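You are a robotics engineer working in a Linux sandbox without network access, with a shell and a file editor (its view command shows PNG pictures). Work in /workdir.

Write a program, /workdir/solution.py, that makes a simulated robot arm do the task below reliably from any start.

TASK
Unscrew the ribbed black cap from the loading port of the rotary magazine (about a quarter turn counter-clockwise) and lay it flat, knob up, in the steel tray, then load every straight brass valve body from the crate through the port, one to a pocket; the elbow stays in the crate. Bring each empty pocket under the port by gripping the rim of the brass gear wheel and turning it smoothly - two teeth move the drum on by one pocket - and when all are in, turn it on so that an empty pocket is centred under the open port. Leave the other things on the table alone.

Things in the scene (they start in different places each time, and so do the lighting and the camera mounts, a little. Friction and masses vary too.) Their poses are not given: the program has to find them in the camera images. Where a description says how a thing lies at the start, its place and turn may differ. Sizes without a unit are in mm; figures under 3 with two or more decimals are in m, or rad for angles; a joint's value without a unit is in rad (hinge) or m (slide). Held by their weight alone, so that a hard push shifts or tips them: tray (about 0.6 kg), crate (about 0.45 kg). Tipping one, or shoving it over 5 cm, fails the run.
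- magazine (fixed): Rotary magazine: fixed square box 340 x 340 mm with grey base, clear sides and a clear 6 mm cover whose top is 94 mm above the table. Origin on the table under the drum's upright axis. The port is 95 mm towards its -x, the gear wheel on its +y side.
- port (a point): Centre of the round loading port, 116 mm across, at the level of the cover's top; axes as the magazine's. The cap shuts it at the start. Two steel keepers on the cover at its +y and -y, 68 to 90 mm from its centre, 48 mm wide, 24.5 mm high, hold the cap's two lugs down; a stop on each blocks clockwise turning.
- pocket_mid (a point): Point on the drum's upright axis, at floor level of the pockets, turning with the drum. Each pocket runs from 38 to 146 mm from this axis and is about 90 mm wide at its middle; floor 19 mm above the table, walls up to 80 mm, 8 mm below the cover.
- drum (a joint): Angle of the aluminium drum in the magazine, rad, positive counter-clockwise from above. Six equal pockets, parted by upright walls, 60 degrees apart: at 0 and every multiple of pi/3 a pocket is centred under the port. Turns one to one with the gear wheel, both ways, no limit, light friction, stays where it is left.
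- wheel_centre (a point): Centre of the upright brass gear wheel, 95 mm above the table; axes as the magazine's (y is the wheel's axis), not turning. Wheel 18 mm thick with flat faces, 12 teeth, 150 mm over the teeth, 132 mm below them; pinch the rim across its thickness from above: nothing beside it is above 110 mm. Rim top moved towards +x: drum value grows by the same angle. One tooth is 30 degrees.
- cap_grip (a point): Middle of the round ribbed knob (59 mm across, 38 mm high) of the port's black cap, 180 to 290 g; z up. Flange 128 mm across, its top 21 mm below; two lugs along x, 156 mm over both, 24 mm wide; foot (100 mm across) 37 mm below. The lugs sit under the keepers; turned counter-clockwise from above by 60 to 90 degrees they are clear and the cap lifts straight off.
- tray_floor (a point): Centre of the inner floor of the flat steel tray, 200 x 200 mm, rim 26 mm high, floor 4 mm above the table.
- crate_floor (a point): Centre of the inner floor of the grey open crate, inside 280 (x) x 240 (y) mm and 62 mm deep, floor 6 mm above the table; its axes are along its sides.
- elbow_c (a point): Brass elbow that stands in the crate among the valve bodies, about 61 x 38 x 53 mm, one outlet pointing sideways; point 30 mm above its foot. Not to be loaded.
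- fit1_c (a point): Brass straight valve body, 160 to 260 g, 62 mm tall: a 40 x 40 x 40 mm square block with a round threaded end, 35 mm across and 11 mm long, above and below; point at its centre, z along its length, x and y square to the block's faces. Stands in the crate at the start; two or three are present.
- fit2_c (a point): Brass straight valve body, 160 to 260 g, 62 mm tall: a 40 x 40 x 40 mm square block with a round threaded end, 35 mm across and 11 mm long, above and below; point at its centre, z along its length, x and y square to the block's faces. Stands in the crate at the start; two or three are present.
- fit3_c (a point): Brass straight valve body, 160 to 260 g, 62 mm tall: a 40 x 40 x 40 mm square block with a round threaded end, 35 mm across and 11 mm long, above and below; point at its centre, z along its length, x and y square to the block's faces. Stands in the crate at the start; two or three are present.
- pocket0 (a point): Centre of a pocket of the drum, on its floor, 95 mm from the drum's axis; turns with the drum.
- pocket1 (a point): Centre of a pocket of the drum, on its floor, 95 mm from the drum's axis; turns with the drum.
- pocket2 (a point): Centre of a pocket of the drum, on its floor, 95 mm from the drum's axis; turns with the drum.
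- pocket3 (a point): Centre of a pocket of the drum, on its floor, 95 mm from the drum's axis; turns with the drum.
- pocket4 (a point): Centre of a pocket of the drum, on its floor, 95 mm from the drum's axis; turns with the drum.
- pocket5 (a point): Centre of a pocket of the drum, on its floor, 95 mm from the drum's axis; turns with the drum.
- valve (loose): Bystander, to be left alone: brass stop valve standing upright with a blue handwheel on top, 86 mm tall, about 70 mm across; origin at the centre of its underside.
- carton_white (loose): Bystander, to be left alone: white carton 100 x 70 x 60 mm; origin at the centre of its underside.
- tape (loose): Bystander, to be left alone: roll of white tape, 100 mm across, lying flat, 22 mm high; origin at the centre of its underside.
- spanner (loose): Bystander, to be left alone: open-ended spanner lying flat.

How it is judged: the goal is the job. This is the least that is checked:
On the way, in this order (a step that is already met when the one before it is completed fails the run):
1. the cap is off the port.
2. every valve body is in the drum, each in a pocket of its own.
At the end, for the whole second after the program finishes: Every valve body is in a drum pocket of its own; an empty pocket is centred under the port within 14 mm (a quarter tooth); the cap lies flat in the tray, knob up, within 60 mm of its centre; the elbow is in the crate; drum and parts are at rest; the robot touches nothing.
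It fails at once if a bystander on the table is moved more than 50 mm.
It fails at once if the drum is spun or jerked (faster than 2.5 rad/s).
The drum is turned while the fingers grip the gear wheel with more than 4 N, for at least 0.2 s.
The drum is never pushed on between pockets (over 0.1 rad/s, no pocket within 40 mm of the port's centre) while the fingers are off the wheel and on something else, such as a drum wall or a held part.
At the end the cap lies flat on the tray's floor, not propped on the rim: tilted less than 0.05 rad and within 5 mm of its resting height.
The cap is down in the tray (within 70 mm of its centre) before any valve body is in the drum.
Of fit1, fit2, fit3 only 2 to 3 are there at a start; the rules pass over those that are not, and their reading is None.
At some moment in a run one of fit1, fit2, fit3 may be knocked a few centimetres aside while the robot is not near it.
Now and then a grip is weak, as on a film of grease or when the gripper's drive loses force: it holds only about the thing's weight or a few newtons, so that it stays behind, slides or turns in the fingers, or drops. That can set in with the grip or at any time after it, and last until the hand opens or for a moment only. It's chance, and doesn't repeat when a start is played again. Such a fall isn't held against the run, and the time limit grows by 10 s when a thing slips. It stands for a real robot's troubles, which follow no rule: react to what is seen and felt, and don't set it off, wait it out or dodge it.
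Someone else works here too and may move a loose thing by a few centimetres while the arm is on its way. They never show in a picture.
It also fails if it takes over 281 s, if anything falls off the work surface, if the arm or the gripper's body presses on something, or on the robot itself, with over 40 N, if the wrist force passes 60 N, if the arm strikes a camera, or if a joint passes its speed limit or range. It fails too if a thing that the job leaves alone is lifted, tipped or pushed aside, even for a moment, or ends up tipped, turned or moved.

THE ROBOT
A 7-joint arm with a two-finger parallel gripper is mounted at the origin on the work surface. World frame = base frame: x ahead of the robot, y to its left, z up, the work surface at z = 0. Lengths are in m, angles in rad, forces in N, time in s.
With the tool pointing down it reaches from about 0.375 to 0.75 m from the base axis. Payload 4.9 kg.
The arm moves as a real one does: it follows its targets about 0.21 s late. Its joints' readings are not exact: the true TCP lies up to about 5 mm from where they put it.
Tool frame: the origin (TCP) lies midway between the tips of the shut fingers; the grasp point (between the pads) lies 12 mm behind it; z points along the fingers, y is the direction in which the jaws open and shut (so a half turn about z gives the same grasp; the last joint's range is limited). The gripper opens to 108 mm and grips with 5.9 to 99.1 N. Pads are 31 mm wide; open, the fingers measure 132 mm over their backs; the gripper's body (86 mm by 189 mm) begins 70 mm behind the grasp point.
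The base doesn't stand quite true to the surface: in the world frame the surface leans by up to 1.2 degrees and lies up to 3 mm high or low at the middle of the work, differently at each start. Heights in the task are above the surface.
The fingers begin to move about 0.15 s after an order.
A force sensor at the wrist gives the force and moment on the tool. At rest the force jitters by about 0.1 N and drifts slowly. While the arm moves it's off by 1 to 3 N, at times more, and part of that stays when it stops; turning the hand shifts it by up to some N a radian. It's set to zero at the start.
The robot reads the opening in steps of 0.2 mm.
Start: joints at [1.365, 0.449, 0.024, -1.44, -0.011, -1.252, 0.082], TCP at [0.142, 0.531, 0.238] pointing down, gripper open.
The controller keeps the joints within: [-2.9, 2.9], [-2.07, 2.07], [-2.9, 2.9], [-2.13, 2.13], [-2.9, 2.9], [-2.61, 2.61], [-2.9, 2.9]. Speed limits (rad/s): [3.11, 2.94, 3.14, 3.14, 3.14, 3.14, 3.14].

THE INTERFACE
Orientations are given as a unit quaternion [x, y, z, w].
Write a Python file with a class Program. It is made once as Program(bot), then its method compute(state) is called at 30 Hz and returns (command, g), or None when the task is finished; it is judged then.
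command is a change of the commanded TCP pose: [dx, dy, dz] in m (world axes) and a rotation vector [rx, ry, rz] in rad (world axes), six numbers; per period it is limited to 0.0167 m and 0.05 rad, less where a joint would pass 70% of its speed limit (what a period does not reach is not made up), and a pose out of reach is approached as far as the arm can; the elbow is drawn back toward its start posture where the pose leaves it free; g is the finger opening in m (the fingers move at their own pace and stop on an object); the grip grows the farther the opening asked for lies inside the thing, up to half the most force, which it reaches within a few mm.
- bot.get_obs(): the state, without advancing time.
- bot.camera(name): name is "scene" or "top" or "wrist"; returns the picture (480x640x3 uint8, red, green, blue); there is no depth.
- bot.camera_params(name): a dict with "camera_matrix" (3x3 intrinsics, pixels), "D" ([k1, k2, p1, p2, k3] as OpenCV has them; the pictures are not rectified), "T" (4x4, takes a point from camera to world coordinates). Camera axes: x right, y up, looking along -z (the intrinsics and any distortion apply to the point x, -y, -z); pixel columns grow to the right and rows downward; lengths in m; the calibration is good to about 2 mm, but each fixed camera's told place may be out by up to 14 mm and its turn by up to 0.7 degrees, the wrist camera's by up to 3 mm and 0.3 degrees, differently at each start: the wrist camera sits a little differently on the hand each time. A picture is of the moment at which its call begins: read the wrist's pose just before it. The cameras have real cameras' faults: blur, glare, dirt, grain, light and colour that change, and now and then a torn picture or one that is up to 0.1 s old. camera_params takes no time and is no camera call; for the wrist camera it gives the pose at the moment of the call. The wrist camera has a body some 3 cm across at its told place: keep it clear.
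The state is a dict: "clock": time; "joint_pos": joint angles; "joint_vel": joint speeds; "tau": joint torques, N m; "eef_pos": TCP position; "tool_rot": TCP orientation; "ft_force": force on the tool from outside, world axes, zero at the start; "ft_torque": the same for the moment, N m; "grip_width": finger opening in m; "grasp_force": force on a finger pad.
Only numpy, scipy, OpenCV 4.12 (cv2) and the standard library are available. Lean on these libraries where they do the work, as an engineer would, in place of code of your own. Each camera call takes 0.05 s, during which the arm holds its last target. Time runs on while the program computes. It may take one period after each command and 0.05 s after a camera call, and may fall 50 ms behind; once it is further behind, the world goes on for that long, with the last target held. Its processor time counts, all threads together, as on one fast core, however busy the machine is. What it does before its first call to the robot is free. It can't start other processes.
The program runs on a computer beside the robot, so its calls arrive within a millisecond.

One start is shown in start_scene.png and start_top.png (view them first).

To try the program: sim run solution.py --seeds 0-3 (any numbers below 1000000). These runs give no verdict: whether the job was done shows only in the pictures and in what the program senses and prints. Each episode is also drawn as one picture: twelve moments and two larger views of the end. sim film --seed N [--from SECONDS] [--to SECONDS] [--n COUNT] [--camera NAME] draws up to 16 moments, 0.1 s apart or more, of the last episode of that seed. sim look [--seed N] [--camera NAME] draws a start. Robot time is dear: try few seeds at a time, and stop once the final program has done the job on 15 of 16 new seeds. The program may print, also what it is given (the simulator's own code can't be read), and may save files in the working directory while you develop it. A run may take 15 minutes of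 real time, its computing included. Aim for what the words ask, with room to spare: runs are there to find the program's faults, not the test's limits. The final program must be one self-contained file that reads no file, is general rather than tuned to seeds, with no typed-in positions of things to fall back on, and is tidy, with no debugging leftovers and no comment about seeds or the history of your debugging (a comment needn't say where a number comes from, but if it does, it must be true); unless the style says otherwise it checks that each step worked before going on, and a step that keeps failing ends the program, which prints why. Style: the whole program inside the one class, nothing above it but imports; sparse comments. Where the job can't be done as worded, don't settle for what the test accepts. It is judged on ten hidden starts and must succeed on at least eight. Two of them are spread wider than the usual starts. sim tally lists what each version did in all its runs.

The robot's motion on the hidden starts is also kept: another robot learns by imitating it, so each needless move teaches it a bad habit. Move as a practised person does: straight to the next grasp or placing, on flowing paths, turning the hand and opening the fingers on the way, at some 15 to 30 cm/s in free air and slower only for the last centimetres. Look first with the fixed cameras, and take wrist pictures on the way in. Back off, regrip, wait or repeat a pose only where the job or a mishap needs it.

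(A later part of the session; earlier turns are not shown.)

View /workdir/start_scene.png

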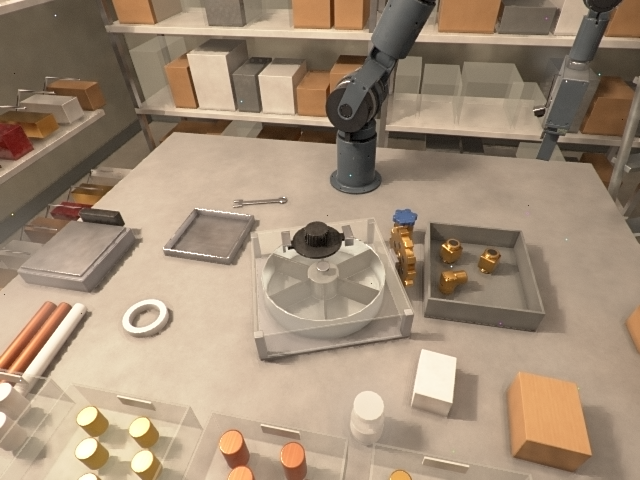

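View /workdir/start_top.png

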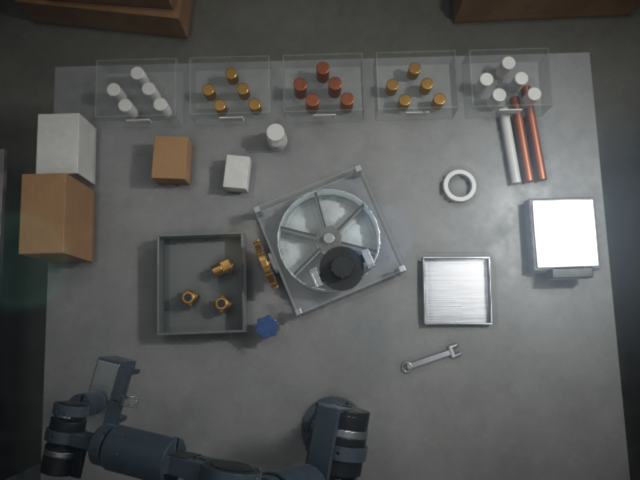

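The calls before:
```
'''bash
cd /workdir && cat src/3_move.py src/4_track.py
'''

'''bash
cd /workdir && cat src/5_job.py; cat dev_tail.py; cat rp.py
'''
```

```text
    # ---- motion: the target is a sum of overlapping smooth moves plus a correction from sight or touch ----

    def hand_pose(self, state):
        """Pose of the TCP, with z pointing up the hand."""
        angles = (Rotation.from_quat(state["tool_rot"]) * Rotation.from_rotvec([np.pi, 0, 0])).as_euler("ZYX")
        azimuth = np.arctan2(state["eef_pos"][1], state["eef_pos"][0])
        return np.r_[state["eef_pos"], azimuth + self.wrap(angles[0] - azimuth, 2 * np.pi), angles[1:]]

    def follow(self, state, hand):
        """Makes up for steps the controller cut short, by comparing the hand with a model of its lag."""
        now, elapsed = state["clock"], max(state["clock"] - self.state["clock"], 1e-3)
        self.speed = (np.linalg.norm(hand[:2] - self.hand[:2]) + 0.3 * abs(hand[2] - self.hand[2])
                      + 0.1 * abs(hand[3] - self.hand[3]) + 0.3 * abs(hand[4] - self.hand[4])) / elapsed
        self.behind = min(self.behind + elapsed, 0.2)
        for time in np.arange(self.state["clock"], now - 1e-4, self.TICK / 4):
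            while len(self.history) > 1 and self.history[1][0] <= time - 0.07:
                del self.history[0]
            self.expected[0] += 0.156 * (self.history[0][1] - self.expected[0])
            self.expected[1] += 0.083 * (self.expected[0] - self.expected[1])
        if np.linalg.norm(state["ft_force"]) < 7:
            error, slack = hand - self.expected[1], np.repeat([0.002, 0.012], 3)
            missed = 0.1 * (error - np.clip(error, -slack, slack))
            self.sent, self.expected = self.sent + missed, self.expected + missed
            self.history = [(time, pose + missed) for time, pose in self.history]

    def command(self):
        step = min(self.behind, 1.2 * self.TICK)
        self.behind -= step
        for move in self.moves:
            move.at += step * move.rate
        self.base = self.base + sum(move.path(1.0) for move in self.moves if move.at >= move.time)
        self.moves = [move for move in self.moves if move.at < move.time]
        limit = np.repeat([0.004, 0.025], 3)
        self.shift += np.clip(0.25 * (self.wanted_shift - self.shift), -limit, limit)
        self.target = self.base + self.shift + sum(move.path(max(move.at / move.time, 0.0)) for move in self.moves)
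        change = self.target - self.sent
        change /= max(1, np.linalg.norm(change[:3]) / 0.0165, np.linalg.norm(change[3:]) / 0.049)
        spin = cv2.Rodrigues(self.turn(self.sent + change) @ self.turn(self.sent).T)[0].ravel()
        self.sent = self.sent + change
        self.history.append((self.bot.get_obs()["clock"], self.sent))
        return np.r_[change[:3], spin]

    @staticmethod
    def ease(u):
        u = np.clip(u, 0, 1)
        return u ** 3 * (10 - 15 * u + 6 * u * u)

    @staticmethod
    def settle(u):
        u = np.clip(u, 0, 1)
        return u * u * (6 - 8 * u + 3 * u * u)

    @staticmethod
    def cruise(u):
        u = np.clip(u, 0, 1)
        edge = np.minimum(u, 1 - u)
        ramp = np.minimum(edge, 0.3)
        gone = (ramp / 2 - 0.15 / np.pi * np.sin(np.pi * ramp / 0.3) + edge - ramp) / 0.7
        return np.where(u < 0.5, gone, 1 - gone)

    def start(self, path, time, delay=0.0):
        move = SimpleNamespace(path=path, time=time, at=-delay, rate=1.0)
        self.moves.append(move)
        return move

    @staticmethod
    def velocity(move):
        before, after = (move.path(np.clip((move.at + step) / move.time, 0, 1)) for step in (0, 0.01))
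        return (after - before) / 0.01

    def halt(self, pose=None):
        self.base, self.moves = (self.target if pose is None else pose).copy(), []
        self.shift, self.wanted_shift = np.zeros(6), np.zeros(6)

    def brake(self):
        """Coasts to a stop, but stops going down at once."""
        coast = 0.1 * sum((self.velocity(move) * move.rate for move in self.moves), np.zeros(6))
        self.halt()
        if self.target[2] < self.hand[2]:
            self.base[2], coast[2] = self.hand[2] + 0.005, 0
        self.start(lambda u: coast * u * (2 - u), 0.2)
        while self.moves:
            yield

    def pause(self, seconds):
        end = self.state["clock"] + seconds
        while self.state["clock"] < end:
            yield

    def obstacles(self, skip=None):
        """Upright boxes as rows of x, y, yaw, half length, half width, top."""
        boxes = [(self.magazine, 0, 0, 0.170, 0.170, 0.095), (self.magazine, 0, 0.18, 0.035, 0.01, 0.110)]
        boxes += [(self.magazine, 0, self.WHEEL[1], half, 0.01, top)
                  for half, top in ((0.075, 0.133), (0.065, 0.155), (0.045, 0.170))]
        boxes += [(self.magazine, -0.095, y, 0.030, 0.011, 0.119) for y in (-0.079, 0.079)]
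        for pose, hx, hy, top in ((self.crate, 0.1425, 0.1225, 0.068), (self.tray, 0.102, 0.102, 0.026)):
            for side in (-1, 1):
                boxes += [(pose, side * hx, 0, 0.0025, hy, top), (pose, 0, side * hy, hx, 0.0025, top)]
        outline = {"standing": (0, 0, 0.020, 0.020, 0.031), "lying": (0, 0, 0.031, 0.020, 0.020),
                   "elbow": (0.0115, 0, 0.031, 0.019, 0.023)}
        boxes += [(part.pose, *outline[part.kind]) for part in self.parts if part is not skip]
        if self.stop_valve is not None:
            boxes.append((self.stop_valve, 0, 0, 0.033, 0.033, 0.086))
        if self.cap is not None and self.cap is not skip:
            boxes.append((self.cap, 0, 0, 0.03, 0.03, 0.019))
        return np.array([[*self.to_world(pose, [x, y, 0])[:2], pose[3], hx, hy, pose[2] + top]
                         for pose, x, y, hx, hy, top in boxes])

    def hand_points(self, opening, shut=None):
        fingers = itertools.product((-0.0155, 0, 0.0155), np.array([-1, 1]) * (opening / 2 + 0.012), (0, 0.03, 0.06))
        sweep = np.arange(opening / 2 + 0.006, (shut or opening) / 2, -0.005)
        pads = itertools.product((-0.0155, 0.0155), np.r_[-sweep, sweep], (0,))
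        body = itertools.product(np.linspace(-0.06, 0.045, 5), np.linspace(-0.095, 0.095, 9), (0.082,))
        return np.vstack([[*fingers, *pads, *body]] + ([] if self.load is None else [self.load]))

    def clearance(self, poses, points, boxes):
        """Least distance from the points of the hand to the boxes, for each pose."""
        world = np.float32(points @ np.transpose(self.turn(poses.T), (2, 1, 0)) + poses[:, None, :3])
        x, y, yaw, hx, hy, top = np.float32(boxes.T)[..., None, None]
        dx, dy = world[..., 0] - x, world[..., 1] - y
        gaps = (np.abs(dx * np.cos(yaw) + dy * np.sin(yaw)) - hx, np.abs(dy * np.cos(yaw) - dx * np.sin(yaw)) - hy,
                world[..., 2] - top)
        return np.maximum(np.maximum(gaps[0], gaps[1]), gaps[2]).min(axis=(0, 2))

    def plan(self, goal, opening, height):
        """Starts three moves (draw back, cross over, close in) that overlap as far as the obstacles allow."""
        here, boxes = self.target, self.obstacles()
        points = self.hand_points(max(opening, self.opening))

        def backed(pose, z):
            axis = self.turn(pose)[:, 2]
            return pose + np.r_[axis * max(z - pose[2], 0) / axis[2], 0, 0, 0]

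        u = np.linspace(0, 1, 20)[:, None]
        for top in np.arange(0.11, 0.3, 0.01):
            first, last = backed(here, top), backed(goal, max(top, goal[2] + height))
            if self.clearance(first + u * (last - first), points, boxes).min() > (0.032 if self.load is None else 0.025):
                break
        out, across, down = first - here, last - first, goal - last
        size = np.linalg.norm(across[:3]) + 0.05 * np.linalg.norm(across[3:])
        t_out, t_down = (max(np.sqrt(np.linalg.norm(d) / k), np.linalg.norm(d) / 0.15, 0.2)
                         for d, k in ((out, 0.13), (down, 0.09)))
        t_across = max(np.sqrt(size / 0.16), np.linalg.norm(across[:3]) / 0.2, np.linalg.norm(across[3:]) / 0.9, 0.1)

        def clear(delay, lead, times):
            gone = self.cruise((times - delay) / t_across)
            poses = (here + out * self.ease(times / t_out) + across * gone
                     + down * self.settle((times - delay - t_across + lead) / t_down))
            straight = np.minimum(gone, 1 - gone)[:, 0] * size < 0.0015
            return np.all(straight | (self.clearance(poses, points, boxes) > 0.015))

        shares = np.linspace(0.15, 1, 7)
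        delay = next((d for d in (shares - 0.15 * (out[2] < 0.01)) * t_out if clear(d, 0, d + u * (t_out - d))), t_out)
        lead = next((d for d in (1 - shares) * min(0.7 * t_down, 0.6 * t_across)
                     if clear(delay, d, delay + t_across - u * d)), 0)
        self.halt()
        self.start(lambda s: out * self.ease(s), t_out)
        return (self.start(lambda s: across * self.cruise(s), t_across, delay),
                self.start(lambda s: down * self.settle(s), t_down, delay + t_across - lead))

    def travel(self, aim, height, watch=None, hover=0.0, snag=0.0):
        """Goes to the pose and opening that aim() gives, closing in from the given height.

        watch() updates the aim on the way; the hand stays above hover until that has seen the goal from close by.
        A load is pinched lightly over the first snag metres and the last few centimetres, so that it slides
        rather than jams. Returns "arrived", "touched", "slipped" or "unsure".
        """
        (planned, opening), origin = aim(), self.hand
        across, down = self.plan(planned, opening, height)
        goal, sure, pictured, waited = planned, not hover, -1.0, 0.0
        rest, width = self.state["ft_force"].copy(), self.state["grip_width"]
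        while down.at < down.time - (0 if self.load is None else 0.2):
            now, above, force = self.state["clock"], self.target[2] - goal[2], self.state["ft_force"]
            if self.load is not None:
                light = above < 0.06 if down.at > 0 else abs(self.hand[2] - origin[2]) < snag
                self.pinch = self.LIGHT if light else None
                if self.state["grip_width"] < width - 0.003 or self.state["grasp_force"] < 0.2:
                    yield from self.brake()
                    return "slipped"
            elif across.at > 0:
                self.opening = opening
            rest += 0.05 * (force - rest)
            if min(np.linalg.norm(force - rest), np.linalg.norm(force)) > (6 if down.at > 0 else 10):
                self.halt(self.hand)
                return "touched"
            distance, high = np.linalg.norm(self.hand[:2] - goal[:2]), self.hand[2] - goal[2] > max(hover + 0.02, 0.06)
            if watch and now - pictured > 0.28 and distance < 0.3 and (high or not sure):
                pictured = now
                good, before, (goal, opening) = watch(), goal, aim()
                if goal is None:
                    yield from self.brake()
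                    return "unsure"
                sure = sure or (good and distance < 0.11)
                if down.at > 0 and above < hover + 0.01 and np.linalg.norm((goal - before)[:2]) > 0.008:
                    self.halt(self.hand)
                    return "unsure"
            self.wanted_shift = (goal - planned) * np.clip(2.5 * across.at / across.time, 0, 1)
            astray = np.abs(self.wanted_shift - self.shift) / np.repeat([0.006, 0.12], 3)
            hold = down.at > 0 and hover < above + 0.015 < hover + 0.05 and (not sure or astray.max() > 1)
            down.rate = np.clip(down.rate + (-0.25 if hold else 0.15), 0, 1)
            if self.narrows and -0.008 < self.target[2] - self.narrows < 0.012:
                down.rate = min(down.rate, 0.018 / max(-self.velocity(down)[2], 0.018))
            waited += self.TICK * hold
            if waited > (2.5 if sure else 1.0):
                self.halt()
                return "unsure"
            yield
        return "arrived"

    def give_way(self, rest, axes):
        """Lets the hand yield to the force on it, along the given directions."""
        push = axes @ (self.state["ft_force"] - rest)
        step = np.clip((push - np.clip(push, -1.5, 1.5)) * 8e-6, -0.0004, 0.0004) @ axes
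        self.shift[:3] += step
        self.wanted_shift[:3] += step

    def grip(self, width, fixed=False):
        """Closes on a thing of the given width, gently if it cannot yield; returns whether it is firmly held."""
        rest, least = self.state["ft_force"].copy(), width - 0.012
        for second_try in (False, True):
            start, recent = self.state["clock"], []
            self.opening = width + 0.007 if fixed else least
            while self.state["clock"] - start < 2.5:
                yield
                opening, elapsed = self.state["grip_width"], self.state["clock"] - start
                if opening < width + 0.02 and np.linalg.norm(self.state["ft_force"] - rest) < 12:
                    self.opening = max(self.opening - 0.0008, least)
                self.give_way(rest, self.turn(self.hand).T[:2])
                recent = [*recent[-2:], opening]
                firm = self.state["grasp_force"] > 10
                if elapsed > 0.3 and np.ptp(recent) < 0.0004 and (
                        (firm and opening < width + 0.002) or (self.opening == least and elapsed > 1.2)):
                    break
            self.opening = least
            if firm or second_try or opening < width - 0.004:
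                return firm
            yield from self.release(width + 0.01)
            yield from self.pause(0.15)

    def release(self, opening):
        self.opening, self.load, self.pinch = opening, None, None
        end, loose = self.state["clock"] + 1.0, min(self.state["grip_width"] + 0.002, opening - 0.002)
        while self.state["grip_width"] < loose and self.state["clock"] < end:
            yield

    def set_down(self, depth):
        """Lowers the hand until the load is carried from below; returns whether it is."""
        rest = self.state["ft_force"][2]
        move = self.start(lambda u: np.array([0, 0, -depth * u, 0, 0, 0]), depth / 0.022)
        while move.at < move.time:
            yield
            if self.state["ft_force"][2] - rest > 2.5:
                self.halt(self.hand + [0, 0, 0.0005, 0, 0, 0])
                return True
        return False

    def back_off(self, distance):
        change = np.r_[self.turn(self.target)[:, 2] * distance, 0, 0, 0]
        self.halt()
        self.start(lambda u: change * self.ease(u), np.sqrt(distance / 0.12))
        while self.moves:
            yield

    def look_down_on(self, point, turn=0.0):
        """After a mishap: brings the wrist camera high over a place."""
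        spot = point[:2] * np.clip(np.linalg.norm(point[:2]), 0.4, 0.7) / np.linalg.norm(point[:2])
        yaw = self.nearest_yaw(self.target[3] + turn, np.pi, self.target[3] + turn, spot)
        yield from self.travel(lambda: (np.r_[spot, 0.25, yaw, 0, 0], max(self.opening, 0.066)), 0)
        yield from self.pause(0.25)

    def nearest_yaw(self, yaw, period, wanted, place):
        """The equivalent yaw closest to the wanted one that the last joint can take at that place."""
< truncated lines 273-298 >
...d = max(tried, key=lambda fit: fit[1])
        if found < 0.45:
            raise LookupError("magazine")
        self.crate, _ = find(self.crate_edges, middle, half, np.arange(-1.56, 1.57, 0.06), free((self.magazine, 0.27)))
        self.tray, found = find(self.tray_rim, middle, half, np.arange(-0.78, 0.79, 0.06),
                                free((self.magazine, 0.25), (self.crate, 0.21)))
        if found < 0.3:
            raise LookupError("tray")
        points, pixels = self.ground(view, middle, half, 0.08, 0.005)
        blue = cv2.blur(np.float32(self.sample(view.brass, pixels) < -0.6), (9, 9))
        self.stop_valve = np.r_[points[blue == blue.max()].mean(axis=0)[:2], 0, 0, 0, 0] if blue.max() > 0.5 else None

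        fits = [{kind: self.fit_brass(view, kind, np.r_[spot[:2], 0.037, 0, 0, 0]) for kind in ("standing", "elbow")}
                for spot in self.brass_spots(view, self.crate, 0.18, 0.045) if self.in_crate(spot)]
        if len(fits) < 2:
            raise LookupError("brass parts")
        fits.sort(key=lambda fit: fit["elbow"][1] - fit["standing"][1])
        self.parts = [self.new_part("elbow", fits[0]["elbow"][0], 0.02)]
        self.parts += [self.new_part("standing", fit["standing"][0], 0.02) for fit in fits[1:]]
        top = view
        self.cap = np.r_[self.to_world(self.magazine, self.CAP_SEAT), 0, 0, 0]
        self.doubt, self.placed_by = 0.02 ** 2, {"top": self.magazine.copy()}

        view = self.look("scene")
        pose, _ = self.search(view, self.shut_edges, self.magazine, 0.065, 0, [self.magazine[3]])
        pose, found = self.fit_edges([view], self.shut_edges, pose, [0.02, 0.02, 0.01, 0.02, 0, 0])
        if found < 0.25:
            raise LookupError("magazine")
        self.placed_by["scene"] = pose
        self.place_magazine(np.r_[(self.magazine[:2] + 2 * pose[:2]) / 3, 0, self.magazine[3:]], True)
        self.drum = self.drum_angle([top], self.placed_by["top"])
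        if self.drum is None:
            self.drum = self.drum_angle([view], pose)
        if self.drum is None:
            raise LookupError("drum's walls")
        self.look("wrist")

    def place_magazine(self, pose, with_the_rest):
        """Takes a better pose of the magazine, and aligns the fixed cameras to it."""
        if with_the_rest:
            for thing in (self.crate, self.tray, self.cap, self.stop_valve, *(part.pose for part in self.parts)):
                if thing is not None:
                    thing[:3] += pose[:3] - self.magazine[:3]
        self.magazine = pose
        self.mount_fix = {name: pose[:3] - seen[:3] for name, seen in self.placed_by.items()}

    def in_crate(self, point):
        return np.all(np.abs(self.to_local(self.crate, point[:3])[:2]) < [0.14, 0.12])

    @staticmethod
    def new_part(kind, pose, doubt):
        return SimpleNamespace(kind=kind, pose=pose, cov=np.diag([doubt, doubt, 0.006]) ** 2, fallen=False, tries=0)

    def valves(self):
        return [part for part in self.parts if part.kind != "elbow"]

    def pocket_at_port(self):
        return round(self.drum / self.PITCH) % 6

    def pocket_pose(self, number, z):
        angle = self.drum - number * self.PITCH
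        return np.r_[self.to_world(self.magazine, [-0.095 * np.cos(angle), -0.095 * np.sin(angle), z]),
                     self.magazine[3] + self.wrap(angle, 2 * np.pi), 0, 0]

    def floors(self, point):
        """Heights at which a fallen thing can rest at this place."""
        local = self.to_local(self.magazine, point[:3])
        if np.linalg.norm((local - self.PORT)[:2]) < 0.065:
            return self.magazine[2] + np.array([0.019, 0.088])
        if np.abs(local[:2]).max() < 0.175:
            return [self.magazine[2] + 0.094]
        return [self.crate[2] + 0.006 * self.in_crate(point)]

    def watch_magazine(self):
        view = self.look("wrist")
        edges = self.shut_edges if self.capped else self.open_edges
        guess = self.magazine
        if self.seen(view, self.project(view, self.to_world(guess, edges[:, :3]))[None]).mean() > 0.4:
            if self.capped:
                guess, _ = self.search(view, edges, guess, 0.035, guess[2], [guess[3]])
            pose, found = self.fit_edges([view], edges, guess, [0.01, 0.01, 0.002 * self.capped, 0.01, 0, 0])
            if found > 0.2:
                # A picture taken at speed may be stale, so it counts for less, above all when it disagrees.
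                jump = max(np.sum((pose - self.magazine)[:2] ** 2) - 4 * self.doubt, 0) * (view.speed > 0.08)
                noise = (0.0008 / found) ** 2 + (0.015 * view.speed) ** 2 + jump
                gain = (self.doubt + 0.0005 ** 2) / (self.doubt + 0.0005 ** 2 + noise)
                self.doubt = gain * noise
                self.place_magazine(self.magazine + gain * (pose - self.magazine), self.capped)
                angle = self.drum_angle([view], pose) if found > 0.4 else None
                if angle is not None:
                    self.drum += 0.3 * self.wrap(angle - self.drum, self.PITCH)
        return self.doubt < 0.003 ** 2

    def watch_tray(self):
        return np.linalg.norm(self.hand[:2] - self.tray[:2]) > 0.12 and self.find_tray(self.look("top"))

    def find_tray(self, view):
        pose, score = self.search(view, self.tray_edges, self.tray, 0.07, self.tray[2],
                                  self.tray[3] + np.arange(-3, 4) * 0.07, step=0.005)
        pose, found = self.fit_edges([view], self.tray_edges, pose, [0.01, 0.01, 0, 0.05, 0, 0])
        good = found > 0.55 and score > 0.35
        if good:
            self.tray = pose
        return good

    def cap_in_tray(self, view):
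        """Whether the cap, lugs and all, lies inside the tray's rim."""
        self.find_tray(view)
        pose, score = self.search(view, self.cap_edges, self.tray, 0.08, self.tray[2] + 0.041, [0], step=0.003)
        pose, found = self.fit_edges([view], self.cap_edges, pose, [0.01, 0.01, 0, 0, 0, 0])
        if found < 0.35:
            return False
        self.cap, lugs = pose, self.lug_angle(view, pose)
        reach = 0.078 if lugs is None else np.maximum(
            0.064, np.abs([[np.cos(lugs - self.tray[3]), np.sin(lugs - self.tray[3])]]) @ [[0.078, 0.012], [0.012, 0.078]])
        return bool(np.all(np.abs(self.to_local(self.tray, pose[:3])[:2]) + reach < 0.1))

    def find_cap(self, view, near):
        """Finds the cap where it has fallen, level or leaning."""
        tilts = [(0, 0)] + [(0.4 * np.cos(a), 0.4 * np.sin(a)) for a in np.arange(6) * np.pi / 3]
        scene, fits = self.look("scene"), []
        for source in (view, scene):
            starts = []
            for z, tilt in itertools.product((0.045, 0.085, 0.135), tilts):
                turn = self.turn(np.r_[0, 0, 0, 0, tilt])
                edges = np.c_[self.cap_edges[:, :3] @ turn.T, self.cap_edges[:, 3:6] @ turn.T, self.cap_edges[:, 6]]
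                pose, score = self.search(source, edges, near, 0.2, self.magazine[2] + z, [0], step=0.005)
                if pose[2] > self.floors(pose)[-1] + 0.025:
                    starts.append((score, np.r_[pose[:4], tilt]))
            for _, pose in sorted(starts, key=lambda start: -start[0])[:6]:
                # The scene camera is aligned well enough to share the fit only at the magazine.
                views = [view, scene] if self.floors(pose)[-1] > self.magazine[2] + 0.05 else [view]
                for _ in range(2):
                    pose, found = self.fit_edges(views, self.cap_edges, pose, [0.01, 0.01, 0.01, 0, 0.15, 0.15])
                fits.append((found + 0.4 * self.cap_darkness(views, pose) - 0.1 * np.linalg.norm(pose[4:]), pose, views))
        found, pose, views = max(fits, key=lambda fit: fit[0], default=(0, None, None))
        if found > 0.7:
            self.cap, self.cap_views = pose, views
        return found > 0.7

    def cap_darkness(self, views, pose):
        """Share of the flange's edge that is darker than what lies just outside it."""
        rings = self.to_world(pose, [self.ring(radius, -0.021, 0, 36)[:, :3] for radius in (0.056, 0.074)])
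        return np.mean([np.diff(self.sample(view.grey, self.project(view, rings)), axis=0) > 0.08 for view in views])

    def watch_cap(self):
        view = self.look("wrist")
        if view.speed > 0.12:
            return False
        pose, found = self.fit_edges([view], self.cap_edges, self.cap, [0.01, 0.01, 0.003, 0, 0.03, 0.03])
        if found > 0.3:
            self.cap_views = self.cap_views[:2] + self.cap_views[2:][-2:] + [view]
            self.cap, _ = self.fit_edges(self.cap_views, self.cap_edges, pose, [0.01, 0.01, 0.02, 0, 0.1, 0.1])
        return found > 0.3

    def watch_parts(self, view, wanted):
        """Follows the brass parts in a picture; returns whether the wanted one was seen well."""
        self.hide_fixed_brass(view)
        lost, seen = [part for part in self.parts if part.fallen], []
        for part in self.parts:
            sight = view.T[:3, 3] - part.pose[:3]
            if part.fallen or view.name != "wrist" or np.linalg.norm(sight[:2]) > 0.8 * sight[2]:
                continue
            others = [other for other in self.parts if other is not part and not other.fallen]
            pose, misfit, share = self.fit_brass(view, part.kind, part.pose, others, part is wanted)
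            if share < 0.5:
                continue
            if misfit < self.GOOD_FIT and np.linalg.norm(pose[:2] - part.pose[:2]) < 0.02:
                self.fuse(part, pose, view)
                seen.append(part)
            else:
                lost.append(part)
        if lost:
            seen += self.find_lost(view, lost)
        good = any(part is wanted for part in seen)
        if good and view.name == "wrist" and self.in_crate(wanted.pose):
            self.watch_crate(view, len(lost) > 1)
        return good and np.trace(wanted.cov[:2, :2]) < 0.006 ** 2

    def fuse(self, part, pose, view):
        sight = (view.T[:3, 3] - pose[:3]) / np.linalg.norm(view.T[:3, 3] - pose[:3])
        noise = (0.0015 ** 2 + (0.03 * view.speed) ** 2) * np.eye(3) + 0.1 ** 2 * np.outer(sight, sight)
        cov, change = part.cov + np.diag([0.001, 0.001, 0.0003]) ** 2, pose[:3] - part.pose[:3]
        if change @ np.linalg.solve(cov + noise, change) > 9:
            cov += np.diag([0.02, 0.02, 0]) ** 2
        gain = cov @ np.linalg.inv(cov + noise)
        part.cov = cov - gain @ cov
        part.pose[:3] += gain @ change
        part.pose[3] += 0.7 * self.wrap(pose[3] - part.pose[3], self.shapes[part.kind][3])

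    def find_lost(self, view, lost):
        """Places the parts that are not where they were so that together they explain the most brass."""
        known = [part for part in self.parts if not any(part is other for other in lost)]
        known += [self.new_part("standing", self.pocket_pose(number, 0.05), 0) for number in self.filled]
        fallen, centre = any(part.fallen for part in lost), np.mean([part.pose[:3] for part in lost], axis=0)

        def may_be(part, kind, point):
            sight = view.T[:3, 3] - point[:3]
            return ((kind == part.kind or ("elbow" not in (kind, part.kind) and (part.fallen or view.speed < 0.1)))
                    and np.linalg.norm(point[:2] - part.pose[:2]) < (0.32 if part.fallen else 0.12)
                    and (view.name != "wrist" or np.linalg.norm(sight[:2]) < 1.1 * sight[2]))

        pool = []
        for level in self.magazine[2] + np.array([0.005, 0.094]) if fallen else [centre[2] - 0.03]:
            for spot in self.brass_spots(view, centre, 0.3 if fallen else 0.18, level + 0.035, known, 0.026, 0.4):
                for floor, kind in itertools.product(self.floors(spot), self.shapes):
                    if abs(floor - level) < 0.04 and any(may_be(part, kind, spot) for part in lost):
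                        point = np.r_[spot[:2], floor + self.shapes[kind][2]]
                        pool += [self.new_part(kind, pose, 0) for pose in self.hypotheses(view, kind, point, known)]
        if not pool:
            return []
        places = np.array([option.pose[:3] for option in pool])
        window = self.window(view, (places.min(axis=0) + places.max(axis=0)) / 2, 1.3 * np.ptp(places, axis=0).max() + 0.12)
        worth = (np.clip((window.brass - 0.3) / 0.15, -1, 1) * self.uncovered(window, known)).ravel()
        shapes = np.array([self.draw(window, option.kind, option.pose).ravel() for option in pool])
        unit = np.median(shapes.sum(axis=1)) + 1
        shared = (shapes * np.maximum(worth, 0)) @ shapes.T / unit
        shared += np.linalg.norm(places[:, None] - places, axis=2) < 0.033
        gains = shapes @ worth / unit + [0.25 * (o.kind == "standing" and self.shows_bore(view, o.pose)) for o in pool]
        choices = []
        for part in lost:
            merits = {k: gains[k] - 0.35 - (0.5 if part.fallen else 2) * np.linalg.norm(places[k, :2] - part.pose[:2])
                      for k, option in enumerate(pool) if may_be(part, option.kind, option.pose)}
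            choices.append(sorted(merits.items(), key=lambda item: -item[1])[:60 // len(lost) ** 2 + 5] + [(None, 0)])

        def total(choice):
            taken = [k for k, _ in choice if k is not None]
            return sum(merit for _, merit in choice) - sum(shared[pair] for pair in itertools.combinations(taken, 2))

        matched = [(part, pool[k]) for part, (k, _) in zip(lost, max(itertools.product(*choices), key=total)) if k is not None]
        found = []
        for part, option in matched:
            others = known + [other for _, other in matched if other is not option]
            option.pose, misfit, share = self.fit_brass(view, option.kind, option.pose, others)
            if misfit < self.GOOD_FIT + 0.06 * fallen and share > 0.55:
                doubt = 0.003 + 0.03 * view.speed + 0.01 * (view.name != "wrist")
                vars(part).update(vars(self.new_part(option.kind, option.pose, doubt)), tries=part.tries)
                found.append(part)
        return found

    def find_strays(self):
        """Adds any valve body that still stands in the crate; returns whether there is one."""
        view = self.look("top")
        for spot in self.brass_spots(view, self.crate, 0.18, self.crate[2] + 0.045, self.parts):
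            pose, misfit, _ = self.fit_brass(view, "standing", np.r_[spot[:2], self.crate[2] + 0.037, 0, 0, 0])
            if self.in_crate(pose) and misfit < 0.04:
                self.parts.append(self.new_part("standing", pose, 0.01))
        return bool(self.valves())

    def watch_crate(self, view, moved):
        guess = self.crate
        if moved:
            guess, _ = self.search(view, self.crate_edges, guess, 0.06, guess[2], guess[3] + np.arange(-2, 3) * 0.07)
        pose, found = self.fit_edges([view], self.crate_edges, guess, [0.01, 0.01, 0, 0.03, 0, 0])
        if found > 0.45:
            self.crate = pose
```

```text
    # ---- the job ----

    def job(self):
        for attempt in range(3):
            try:
                self.survey()
                break
            except LookupError as missing:
                if attempt == 2:
                    raise RuntimeError(f"cannot find the {missing} in the fixed cameras' pictures")
        yield
        self.behind = 0
        yield from self.move_cap()
        for _ in range(25):
            yield from self.bring_empty_pocket()
            if self.cap_in_doubt():
                yield from self.look_for_cap(self.cap)
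                yield from self.move_cap()
            elif self.valves() or self.find_strays():
                yield from self.load_valve()
            else:
                yield from self.back_off(0.07)
                yield from self.pause(0.2)
                return
        raise RuntimeError("the valve bodies or the cap will not stay where they are put")

    def cap_in_doubt(self):
        """Checks the cap in the top picture, once the arm is out of the way."""
        if self.cap_in_place or np.linalg.norm(self.hand[:2] - self.tray[:2]) < 0.3:
            return False
        self.cap_in_place = any(self.cap_in_tray(self.look("top")) for _ in range(3))
        return not self.cap_in_place

    def move_cap(self):
        for _ in range(5):
            if self.cap_in_place:
                return
            if (yield from self.take_cap()) and (yield from self.lay_cap()):
                return
            yield from self.release(0.095)
            yield from self.look_for_cap(self.hand)
        raise RuntimeError("cannot get the cap into the tray")

    def look_for_cap(self, place):
        for turn in (0, 1.5):
            yield from self.look_down_on(place, turn)
            view = self.look("wrist")
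            if self.find_cap(view, place):
                self.lugs = self.lug_angle(view, self.cap)
                self.cap_in_place = np.linalg.norm(self.cap[4:]) < 0.1 and self.cap[2] < 0.07 and self.cap_in_tray(view)
                return
        raise RuntimeError("cannot find the cap lying knob up")

    def take_cap(self):
        """Grips the knob and, while the cap is in the port, turns its lugs clear of the keepers."""
        seat = self.to_world(self.magazine, self.CAP_SEAT)
        in_port = np.linalg.norm((self.cap[:3] - seat) / [0.012, 0.012, 0.015]) < 1 and np.linalg.norm(self.cap[4:]) < 0.15
        turned = 0.0 if self.lugs is None else (self.lugs - self.magazine[3] - np.pi / 2 + 0.4) % np.pi - 0.4
        twist = max(1.36 - turned, 0) if in_port and turned < 1.1 else 0.0
        yaw = self.target[3] - twist / 2
        if self.capped:
            yaw = self.nearest_yaw(self.magazine[3], np.pi, yaw, self.cap)

        def pose_at(yaw):
            if in_port:
                self.cap[2], self.cap[4:] = self.magazine[2] + self.CAP_SEAT[2], 0
            else:
                self.cap[2] = max(self.cap[2], self.floors(self.cap)[-1] + 0.034)
                self.narrows = self.cap[2] - 0.002
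            axis = self.turn(self.cap)[:, 2] if np.linalg.norm(self.cap[4:]) > 0.1 else np.array([0, 0, 1.0])
            x, y, z = axis @ self.turn(np.r_[0, 0, 0, yaw, 0, 0])
            rise = 0.002 if in_port else 0.005
            return np.r_[self.cap[:3] + axis * (rise - self.PAD), yaw, np.arctan2(x, z), -np.arcsin(y)]

        opening = 0.088 if in_port else 0.096
        if not in_port:
            yaws = [self.nearest_yaw(yaw + turn, np.pi, yaw, self.cap) for turn in np.arange(12) * np.pi / 12]
            rooms = self.clearance(np.array([pose_at(y) for y in yaws]), self.hand_points(opening), self.obstacles(self.cap))
            if rooms.max() < 0.002:
                raise RuntimeError("there is no room to grip the cap where it has fallen")
            yaw = yaws[np.argmax(np.minimum(rooms, 0.015) - 0.002 * np.abs(np.array(yaws) - yaw))]
        watch = self.watch_magazine if self.capped else self.watch_cap
        result = yield from self.travel(lambda: (pose_at(yaw), opening), 0.1, watch, 0.04)
        self.capped, self.narrows = False, None
        if result != "arrived" or not (yield from self.grip(0.0585, in_port)):
            return False
        rest = self.state["ft_force"].copy()
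        move = self.start(lambda u: np.array([0, 0, 0, twist * self.cruise(u), 0, 0]), 0.01 + 1.5 * np.sqrt(twist))
        while move.at < move.time:
            if np.linalg.norm(self.state["ft_force"] - rest) > 30 or abs(self.state["ft_torque"][2]) > 3:
                self.halt(self.hand)
                return False
            self.give_way(rest, np.eye(3))
            self.pinch = self.LIGHT if move.time - move.at < 0.15 else None
            yield
        self.lugs = self.magazine[3] + np.pi / 2 + turned + twist if in_port else self.lugs
        return self.state["grip_width"] > 0.054

    def lay_cap(self):
        depth = 0.037 + self.target[2] - self.cap[2]
        lugs = self.target[3] if self.lugs is None else self.lugs
        # With its lugs toward the tray's corners the cap has the most room.
        yaw = self.nearest_yaw(self.tray[3] + np.pi / 4 + self.target[3] - lugs, np.pi / 2, self.magazine[3] + 0.7, self.tray)
        self.load = np.vstack([self.ring(0.078, 0.01 - depth, 0, 16), self.ring(0.05, -depth - 0.005, 0, 12)])[:, :3]
        self.cap = None
        result = yield from self.travel(lambda: (np.r_[self.tray[:2], self.tray[2] + 0.016 + depth, yaw, 0, 0], self.opening),
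                                        0.05, self.watch_tray, snag=0.008)
        if result == "arrived":
            result = "touched" if (yield from self.set_down(0.035)) else "slipped"
        if result != "touched" or np.linalg.norm(self.hand[:2] - self.tray[:2]) > 0.02:
            return False
        self.cap = self.hand * [1, 1, 1, 0, 0, 0] + [0, 0, 0.037 - depth, 0, 0, 0]
        yield from self.release(0.082)
        return True

    def grasp_pose(self, part, hand):
        return np.r_[self.to_world(part.pose, hand[:3]), part.pose[3] + hand[3], hand[4:]]

    def choose_grasp(self, part, wanted):
        """Hand pose in the part's frame, and opening, that leave enough room with the least turning."""
        azimuth, standing = np.arctan2(part.pose[1], part.pose[0]), part.kind == "standing"
        # A hold is a turn, a slide along the pads, a rise and a pitch. The round ends are the last resort.
        holds = {0.040: list(itertools.product(np.arange(-8, 9, 1 if standing else 2) * np.pi / 2, (0, -0.008, 0.008),
                                               (0.008,) if standing else (0.006, 0.017), (0, -0.35, 0.35)))}
        if standing:
            holds[0.035] = [(k * np.pi / 8, slide, 0.034, 0) for k in range(-32, 33) for slide in (0, -0.01, 0.01)]
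        else:
            holds[0.062] = [(turn + np.pi / 2, *rest) for turn, *rest in holds[0.040]]
        boxes, grasps = self.obstacles(part), []
        for width, options in holds.items():
            options = [hold for hold in options
                       if abs(part.pose[3] + hold[0] - azimuth) < 2.5 and abs(part.pose[3] + hold[0] - wanted) < 2.4]
            hands = [np.r_[0, 0, rise, turn, pitch, 0] for turn, _, rise, pitch in options]
            for hand, hold in zip(hands, options):
                hand[:3] = self.to_world(hand, [hold[1], 0, -self.PAD])
            poses = np.array([self.grasp_pose(part, hand) for hand in hands])
            for slack, cost in ((0.026, 0), (0.015, 0.003), (0.008, 0.006)):
                rooms = self.clearance(poses, self.hand_points(width + slack, width + 0.004), boxes)
                for hand, hold, pose, room in zip(hands, options, poses, rooms):
                    merit = (min(room, 0.009) + 2 * min(room - 0.003, 0) - cost - abs(hold[1]) / 4 - abs(hold[3]) / 60
                             - 0.001 * abs(pose[3] - wanted) - 0.01 * (width != 0.040) - hold[2] / 20)
                    grasps.append(SimpleNamespace(hand=hand, width=width, opening=width + slack, kind=part.kind,
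                                                  room=room, merit=merit))
                if max(grasp.merit for grasp in grasps) > 0.006:
                    return max(grasps, key=lambda grasp: grasp.merit)
        return max(grasps, key=lambda grasp: grasp.merit)

    def load_valve(self):
        def cost(part):
            return np.linalg.norm(part.pose[:2] - self.hand[:2]) - 30 * min(self.choose_grasp(part, self.target[3]).merit, 0.004)

        part = min(self.valves(), key=cost)
        part.tries += 1
        if part.tries > 6:
            raise RuntimeError("a valve body keeps being missed or dropped")
        grasp = yield from self.take_valve(part)
        if not grasp or not (yield from self.put_valve(part, grasp)):
            yield from self.release(min(self.state["grip_width"] + 0.013, 0.075))
            yield from self.look_for_valve(part)

    def over_port(self, pose):
        return np.linalg.norm((self.to_local(self.magazine, pose[:3]) - self.PORT)[:2]) < 0.055

    def look_for_valve(self, part):
        """Finds a valve body that was missed or dropped: from where the hand is, else from above."""
        part.fallen = True
        if not any(part is other for other in self.parts):
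            self.parts.append(part)
        yield from self.pause(0.2)
        view = None
        for turn in (None, 0, 0.8, 0.8):
            if turn is not None:
                spots = self.brass_spots(view, part.pose, 0.25, self.magazine[2] + 0.03, [p for p in self.parts if not p.fallen])
                yield from self.look_down_on(min(spots, key=lambda s: np.linalg.norm(s - part.pose[:3]), default=part.pose), turn)
            view = self.look("wrist")
            for name in ("wrist",) if turn is None else ("wrist", "top", "scene"):
                self.watch_parts(view if name == "wrist" else self.look(name), part)
                if part.fallen:
                    inside = turn is not None and self.pocket_is_full(view)
                else:
                    inside = self.over_port(part.pose) and part.pose[2] - self.magazine[2] < 0.07
                if inside:
                    self.parts = [other for other in self.parts if other is not part]
                    self.filled.add(self.pocket_at_port())
                if inside or not part.fallen:
                    return
        raise RuntimeError("cannot find a valve body that was dropped or moved")

    def take_valve(self, part):
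        again = part.tries > 1
        grasp = self.choose_grasp(part, self.target[3] if again else (self.target[3] + self.magazine[3] + np.pi / 2) / 2)
        if grasp.room < 0.001:
            yield from self.look_down_on(part.pose)
            self.watch_parts(self.look("wrist"), part)
            grasp = self.choose_grasp(part, self.target[3])
            if grasp.room < 0.001:
                raise RuntimeError("there is no room to grip a valve body where it lies")

        def aim():
            self.narrows = self.crate[2] + 0.068 if grasp.room < 0.005 else None
            return self.grasp_pose(part, grasp.hand) if grasp.room >= 0.001 else None, grasp.opening

        def watch():
            nonlocal grasp
            yaw = aim()[0][3]
            seen = self.watch_parts(self.look("wrist"), part)
            pose = aim()[0]
            points = self.hand_points(grasp.opening, grasp.width + 0.004)
            room = self.clearance(pose[None], points, self.obstacles(part))[0]
            if part.kind != grasp.kind or abs(pose[3] - yaw) > 0.4 or room < max(min(grasp.room, 0.008) - 0.003, 0.001):
                grasp = self.choose_grasp(part, yaw)
            return seen

        result = yield from self.travel(aim, 0.06 if again else 0.1, watch, 0.05)
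        self.narrows = None
        if result != "arrived" or not (yield from self.grip(grasp.width)):
            return None
        width = self.state["grip_width"]
        return grasp if abs(width - grasp.width) < 0.002 or (part.tries > 2 and 0.034 < width < 0.057) else None

    def put_valve(self, part, grasp):
        self.parts = [other for other in self.parts if other is not part]
        depth = self.shapes[part.kind][2] + grasp.hand[2] + 0.015 * abs(grasp.hand[4])
        turn = self.nearest_yaw(self.magazine[3] + np.pi / 2, np.pi, self.target[3], self.magazine) - self.magazine[3]
        pocket = self.pocket_at_port()

        def aim():
            return self.pocket_pose(pocket, 0.019 + depth + 0.008) + [0, 0, 0, turn, 0, 0], self.opening

        for _ in range(3):
            self.load = self.cylinder(0.028, -depth - 0.012, 0)[::2]
            result = yield from self.travel(aim, 0.05, self.watch_magazine)
            part.pose[:2] = self.hand[:2]
            if result == "arrived":
                yield from self.set_down(0.022)
            if self.over_port(self.hand) and self.hand[2] - self.magazine[2] < 0.095:
                yield from self.release(grasp.width + (0.013 if grasp.width < 0.05 else 0.007))
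                if not self.pocket_is_full(self.look("wrist")):
                    return False
                self.filled.add(pocket)
                return True
            self.pinch = None
            yield from self.pause(0.15)
            if self.state["grasp_force"] < 1:
                return False
            depth = 0.058 if result == "slipped" else depth
        raise RuntimeError("something is in the way of the valve body")

    def rim_pose(self, angle, tilt):
        """Hand pose that pinches the wheel's rim at an angle from its top."""
        pad = self.WHEEL + 0.060 * np.array([np.sin(angle), 0, np.cos(angle)])
        tip = self.to_world(self.magazine, pad - self.PAD * np.array([np.sin(tilt), 0, np.cos(tilt)]))
        yaw = self.nearest_yaw(self.magazine[3], np.pi, np.arctan2(self.magazine[1], self.magazine[0]), self.magazine)
        return np.r_[tip, yaw, tilt * np.cos(yaw - self.magazine[3]), 0]

    def easy_tilt(self, angle):
        """Tilt of the hand that follows the wheel as far as the elbow comfortably allows."""
        def strain(tilt):
            stretch = np.linalg.norm(self.to_world(self.rim_pose(angle, tilt), [0, 0, 0.354]) - [0, 0, 0.293])
            return 30 * max(abs(stretch - 0.612) - 0.175, 0) + abs(tilt - angle)
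        return min(np.linspace(-0.525, 0.525, 43), key=strain)

    def sweep_needed(self):
        return min((k * self.PITCH - self.drum for k in range(-12, 13) if k % 6 not in self.filled),
                   key=lambda sweep: abs(sweep - 0.1))

    def bring_empty_pocket(self):
        for _ in range(5):
            sweep = self.sweep_needed()
            if abs(sweep) < 0.085:
                return
            angle, tilt = -sweep / 2, self.easy_tilt(-sweep / 2)
            result = yield from self.travel(lambda: (self.rim_pose(angle, tilt), 0.052), 0.06, self.watch_magazine, 0.035)
            if result == "arrived" and (yield from self.grip(0.018, True)):
                for _ in range(3):
                    sweep = self.sweep_needed()
                    if abs(sweep) < 0.07 or abs(angle + sweep) > 0.8 or self.state["grasp_force"] < 6:
                        break
                    angle, tilt = yield from self.turn_wheel(angle, tilt, sweep)
            yield from self.release(0.042)
        raise RuntimeError("cannot bring an empty pocket under the port")

    def turn_wheel(self, angle, tilt, sweep):
        """Carries the rim through an arc, and reads the drum halfway and at the end in case the pinch slips."""
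        self.pinch, lean = 17, self.easy_tilt(angle + sweep) - tilt
        rest, origin = self.state["ft_force"].copy(), self.rim_pose(angle, tilt)
        arc = self.start(lambda u: self.rim_pose(angle + sweep * self.cruise(u), tilt + lean * self.cruise(u)) - origin,
                         0.5 + abs(sweep) / 0.7)
        start, counted, share = self.state["clock"], 0.0, 1.0
        while self.state["clock"] - start < arc.time + 0.2:
            gone = sweep * self.cruise((self.state["clock"] - start - 0.24) / arc.time)
            axes = np.array([[0, 1, 0], [np.sin(angle + gone), 0, np.cos(angle + gone)]])
            self.give_way(rest, axes @ self.turn(self.magazine).T)
            if not counted and abs(gone) > 0.5:
                counted, share = gone, self.read_drum([self.look("top")], gone)
            yield
        views = [self.look("top"), self.look("scene")]
        self.read_drum(views, sweep - counted, share)
        if abs(self.wrap(self.drum, self.PITCH)) < 0.2 and any(self.pocket_is_full(view) for view in views):
            self.filled.add(self.pocket_at_port())
        return angle + sweep, tilt + lean

    def read_drum(self, views, sweep, share=1.0):
        """Updates the drum's angle after the hand has swept the rim; returns the share of that sweep it followed."""
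        seen = self.drum_angle(views, self.magazine)
        turned = sweep * share if seen is None else sweep / 2 + self.wrap(seen - self.drum - sweep / 2, self.PITCH)
        self.drum += turned
        return np.clip(turned / sweep, 0, 1)

import pickle, os, time, inspect, traceback
class Base(Program): pass
class Program(Base):
    QUIET=('project','sample','turn','to_world','to_local','wrap')
    def __init__(s,bot):
        super().__init__(bot)
        s.id='%05d'%(int(abs(bot.camera_params('top')['T'][:3,3]).sum()*1e7)%100000);s.dir='runs/'+s.id;os.makedirs(s.dir,exist_ok=True)
        for f in os.listdir(s.dir):os.remove(s.dir+'/'+f)
        s.log=[];s.pics=[];s.lines=[];s.ims=[]
        np.set_printoptions(precision=3,suppress=True,linewidth=200)
        for n in ('travel','grip','set_down','release','brake','back_off','turn_wheel','twist_cap','look_for_valve','look_for_cap','take_cap','lay_cap','take_valve','put_valve'):
            if hasattr(s,n):setattr(s,n,s.trace(n,getattr(s,n)))
        for n in ('fit_edges','fit_brass','drum_angle','pocket_is_full','lug_angle','find_lost','choose_grasp','watch_parts','watch_magazine','watch_tray','watch_cap','find_cap','find_tray','cap_in_tray'):
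            if hasattr(s,n):setattr(s,n,s.note(n,getattr(s,n)))
    def fmt(s,r): return 'grasp %s open %.0f room %.1f'%(r.hand[:5],r.opening*1e3,r.room*1e3) if hasattr(r,'room') else np.array(r) if isinstance(r,tuple) else r
    def say(s,*a): s.lines.append('%6.2f '%s.state['clock']+' '.join(map(str,a)))
    def note(s,n,f):
        def g(*a,**k):
            r=f(*a,**k);s.say('     .',n,len(s.pics)-1,inspect.stack(0)[1].function if 0 else '',a[1] if n=='fit_brass' else '',tuple(round(float(x),3) if isinstance(x,float) else x for x in r) if isinstance(r,tuple) else len(r) if n=='find_lost' else s.fmt(r));return r
        return g
    def trace(s,n,f):
        def g(*a,**k):
            t=s.state['clock'];i=len(s.log);r=yield from f(*a,**k)
            F=max([np.linalg.norm(l[0]['ft_force']) for l in s.log[i:]]+[0])
            s.say(n,s.fmt(r),'%.1fs'%(s.state['clock']-t),'hand',s.hand[:5],'shift',np.round(s.shift[:3]*1e3,1),'w %.1f gf %.0f Fmax %.0f drum %.1f'%(s.state['grip_width']*1e3,s.state['grasp_force'],F,np.degrees(s.drum)));return r
        return g
    def develop(s,name,state,params,picture):
        s.pics.append(dict(n=name,st=state,p=params,speed=s.speed,fix=dict(s.mount_fix),mag=s.magazine,drum=s.drum));cv2.imwrite(s.dir+'/%03d.jpg'%(len(s.pics)-1),picture[...,::-1],[cv2.IMWRITE_JPEG_QUALITY,95,cv2.IMWRITE_JPEG_SAMPLING_FACTOR,0x111111])
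        return super().develop(name,state,params,picture)
    def fault(s,state,g): return g
    def compute(s,state):
        try:r=super().compute(state)
        except Exception:
            traceback.print_exc();r=None
        if r is not None:
            r=r[0],s.fault(state,r[1]);s.log.append((state,s.target.copy(),r[1],s.shift.copy(),s.sent.copy(),s.expected[1].copy()))
        if r is not None and (state['clock']>200):s.say('DEV ABORT');print('DEV ABORT');r=None
        if len(s.log)%30==0:open(s.dir+'/log.txt','w').write('\n'.join(s.lines)+'\n')
        if r is None or np.linalg.norm(state['ft_force'])>40:open(s.dir+'/log.txt','w').write('\n'.join(s.lines)+'\n');pickle.dump((s.log,s.pics),open(s.dir+'/log.pkl','wb'))
        if r is None:
            try:
                for n in('wrist','scene','top'):s.look(n)
            except BaseException:pass
            pickle.dump((s.log,s.pics),open(s.dir+'/log.pkl','wb'))
            print('id',s.id,'t %.1f'%state['clock'],'filled',s.filled,'drum %.1f'%np.degrees(s.drum))
        return r
import pickle,cv2,numpy as np
from solution import Program
np.set_printoptions(precision=3,suppress=True,linewidth=200)
class Rp:
    def __init__(s,r):
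        s.r=r;s.log,s.pics=pickle.load(open('runs/%s/log.pkl'%r,'rb'));s.P=Program(None)
        for k,p in enumerate(s.pics[:16]):
            if p['n']=='wrist':s.view(k)
    def im(s,k):return cv2.imread('runs/%s/%03d.jpg'%(s.r,k))
    def view(s,k):
        p=s.pics[k];P=s.P;P.mount_fix=p['fix'];P.speed=p['speed'];P.magazine=p['mag'];P.drum=p['drum'];P.state=p['st'];P.hand=P.hand_pose(p['st'])
        return P.develop(p['n'],p['st'],p['p'],np.ascontiguousarray(s.im(k)[...,::-1]))
```

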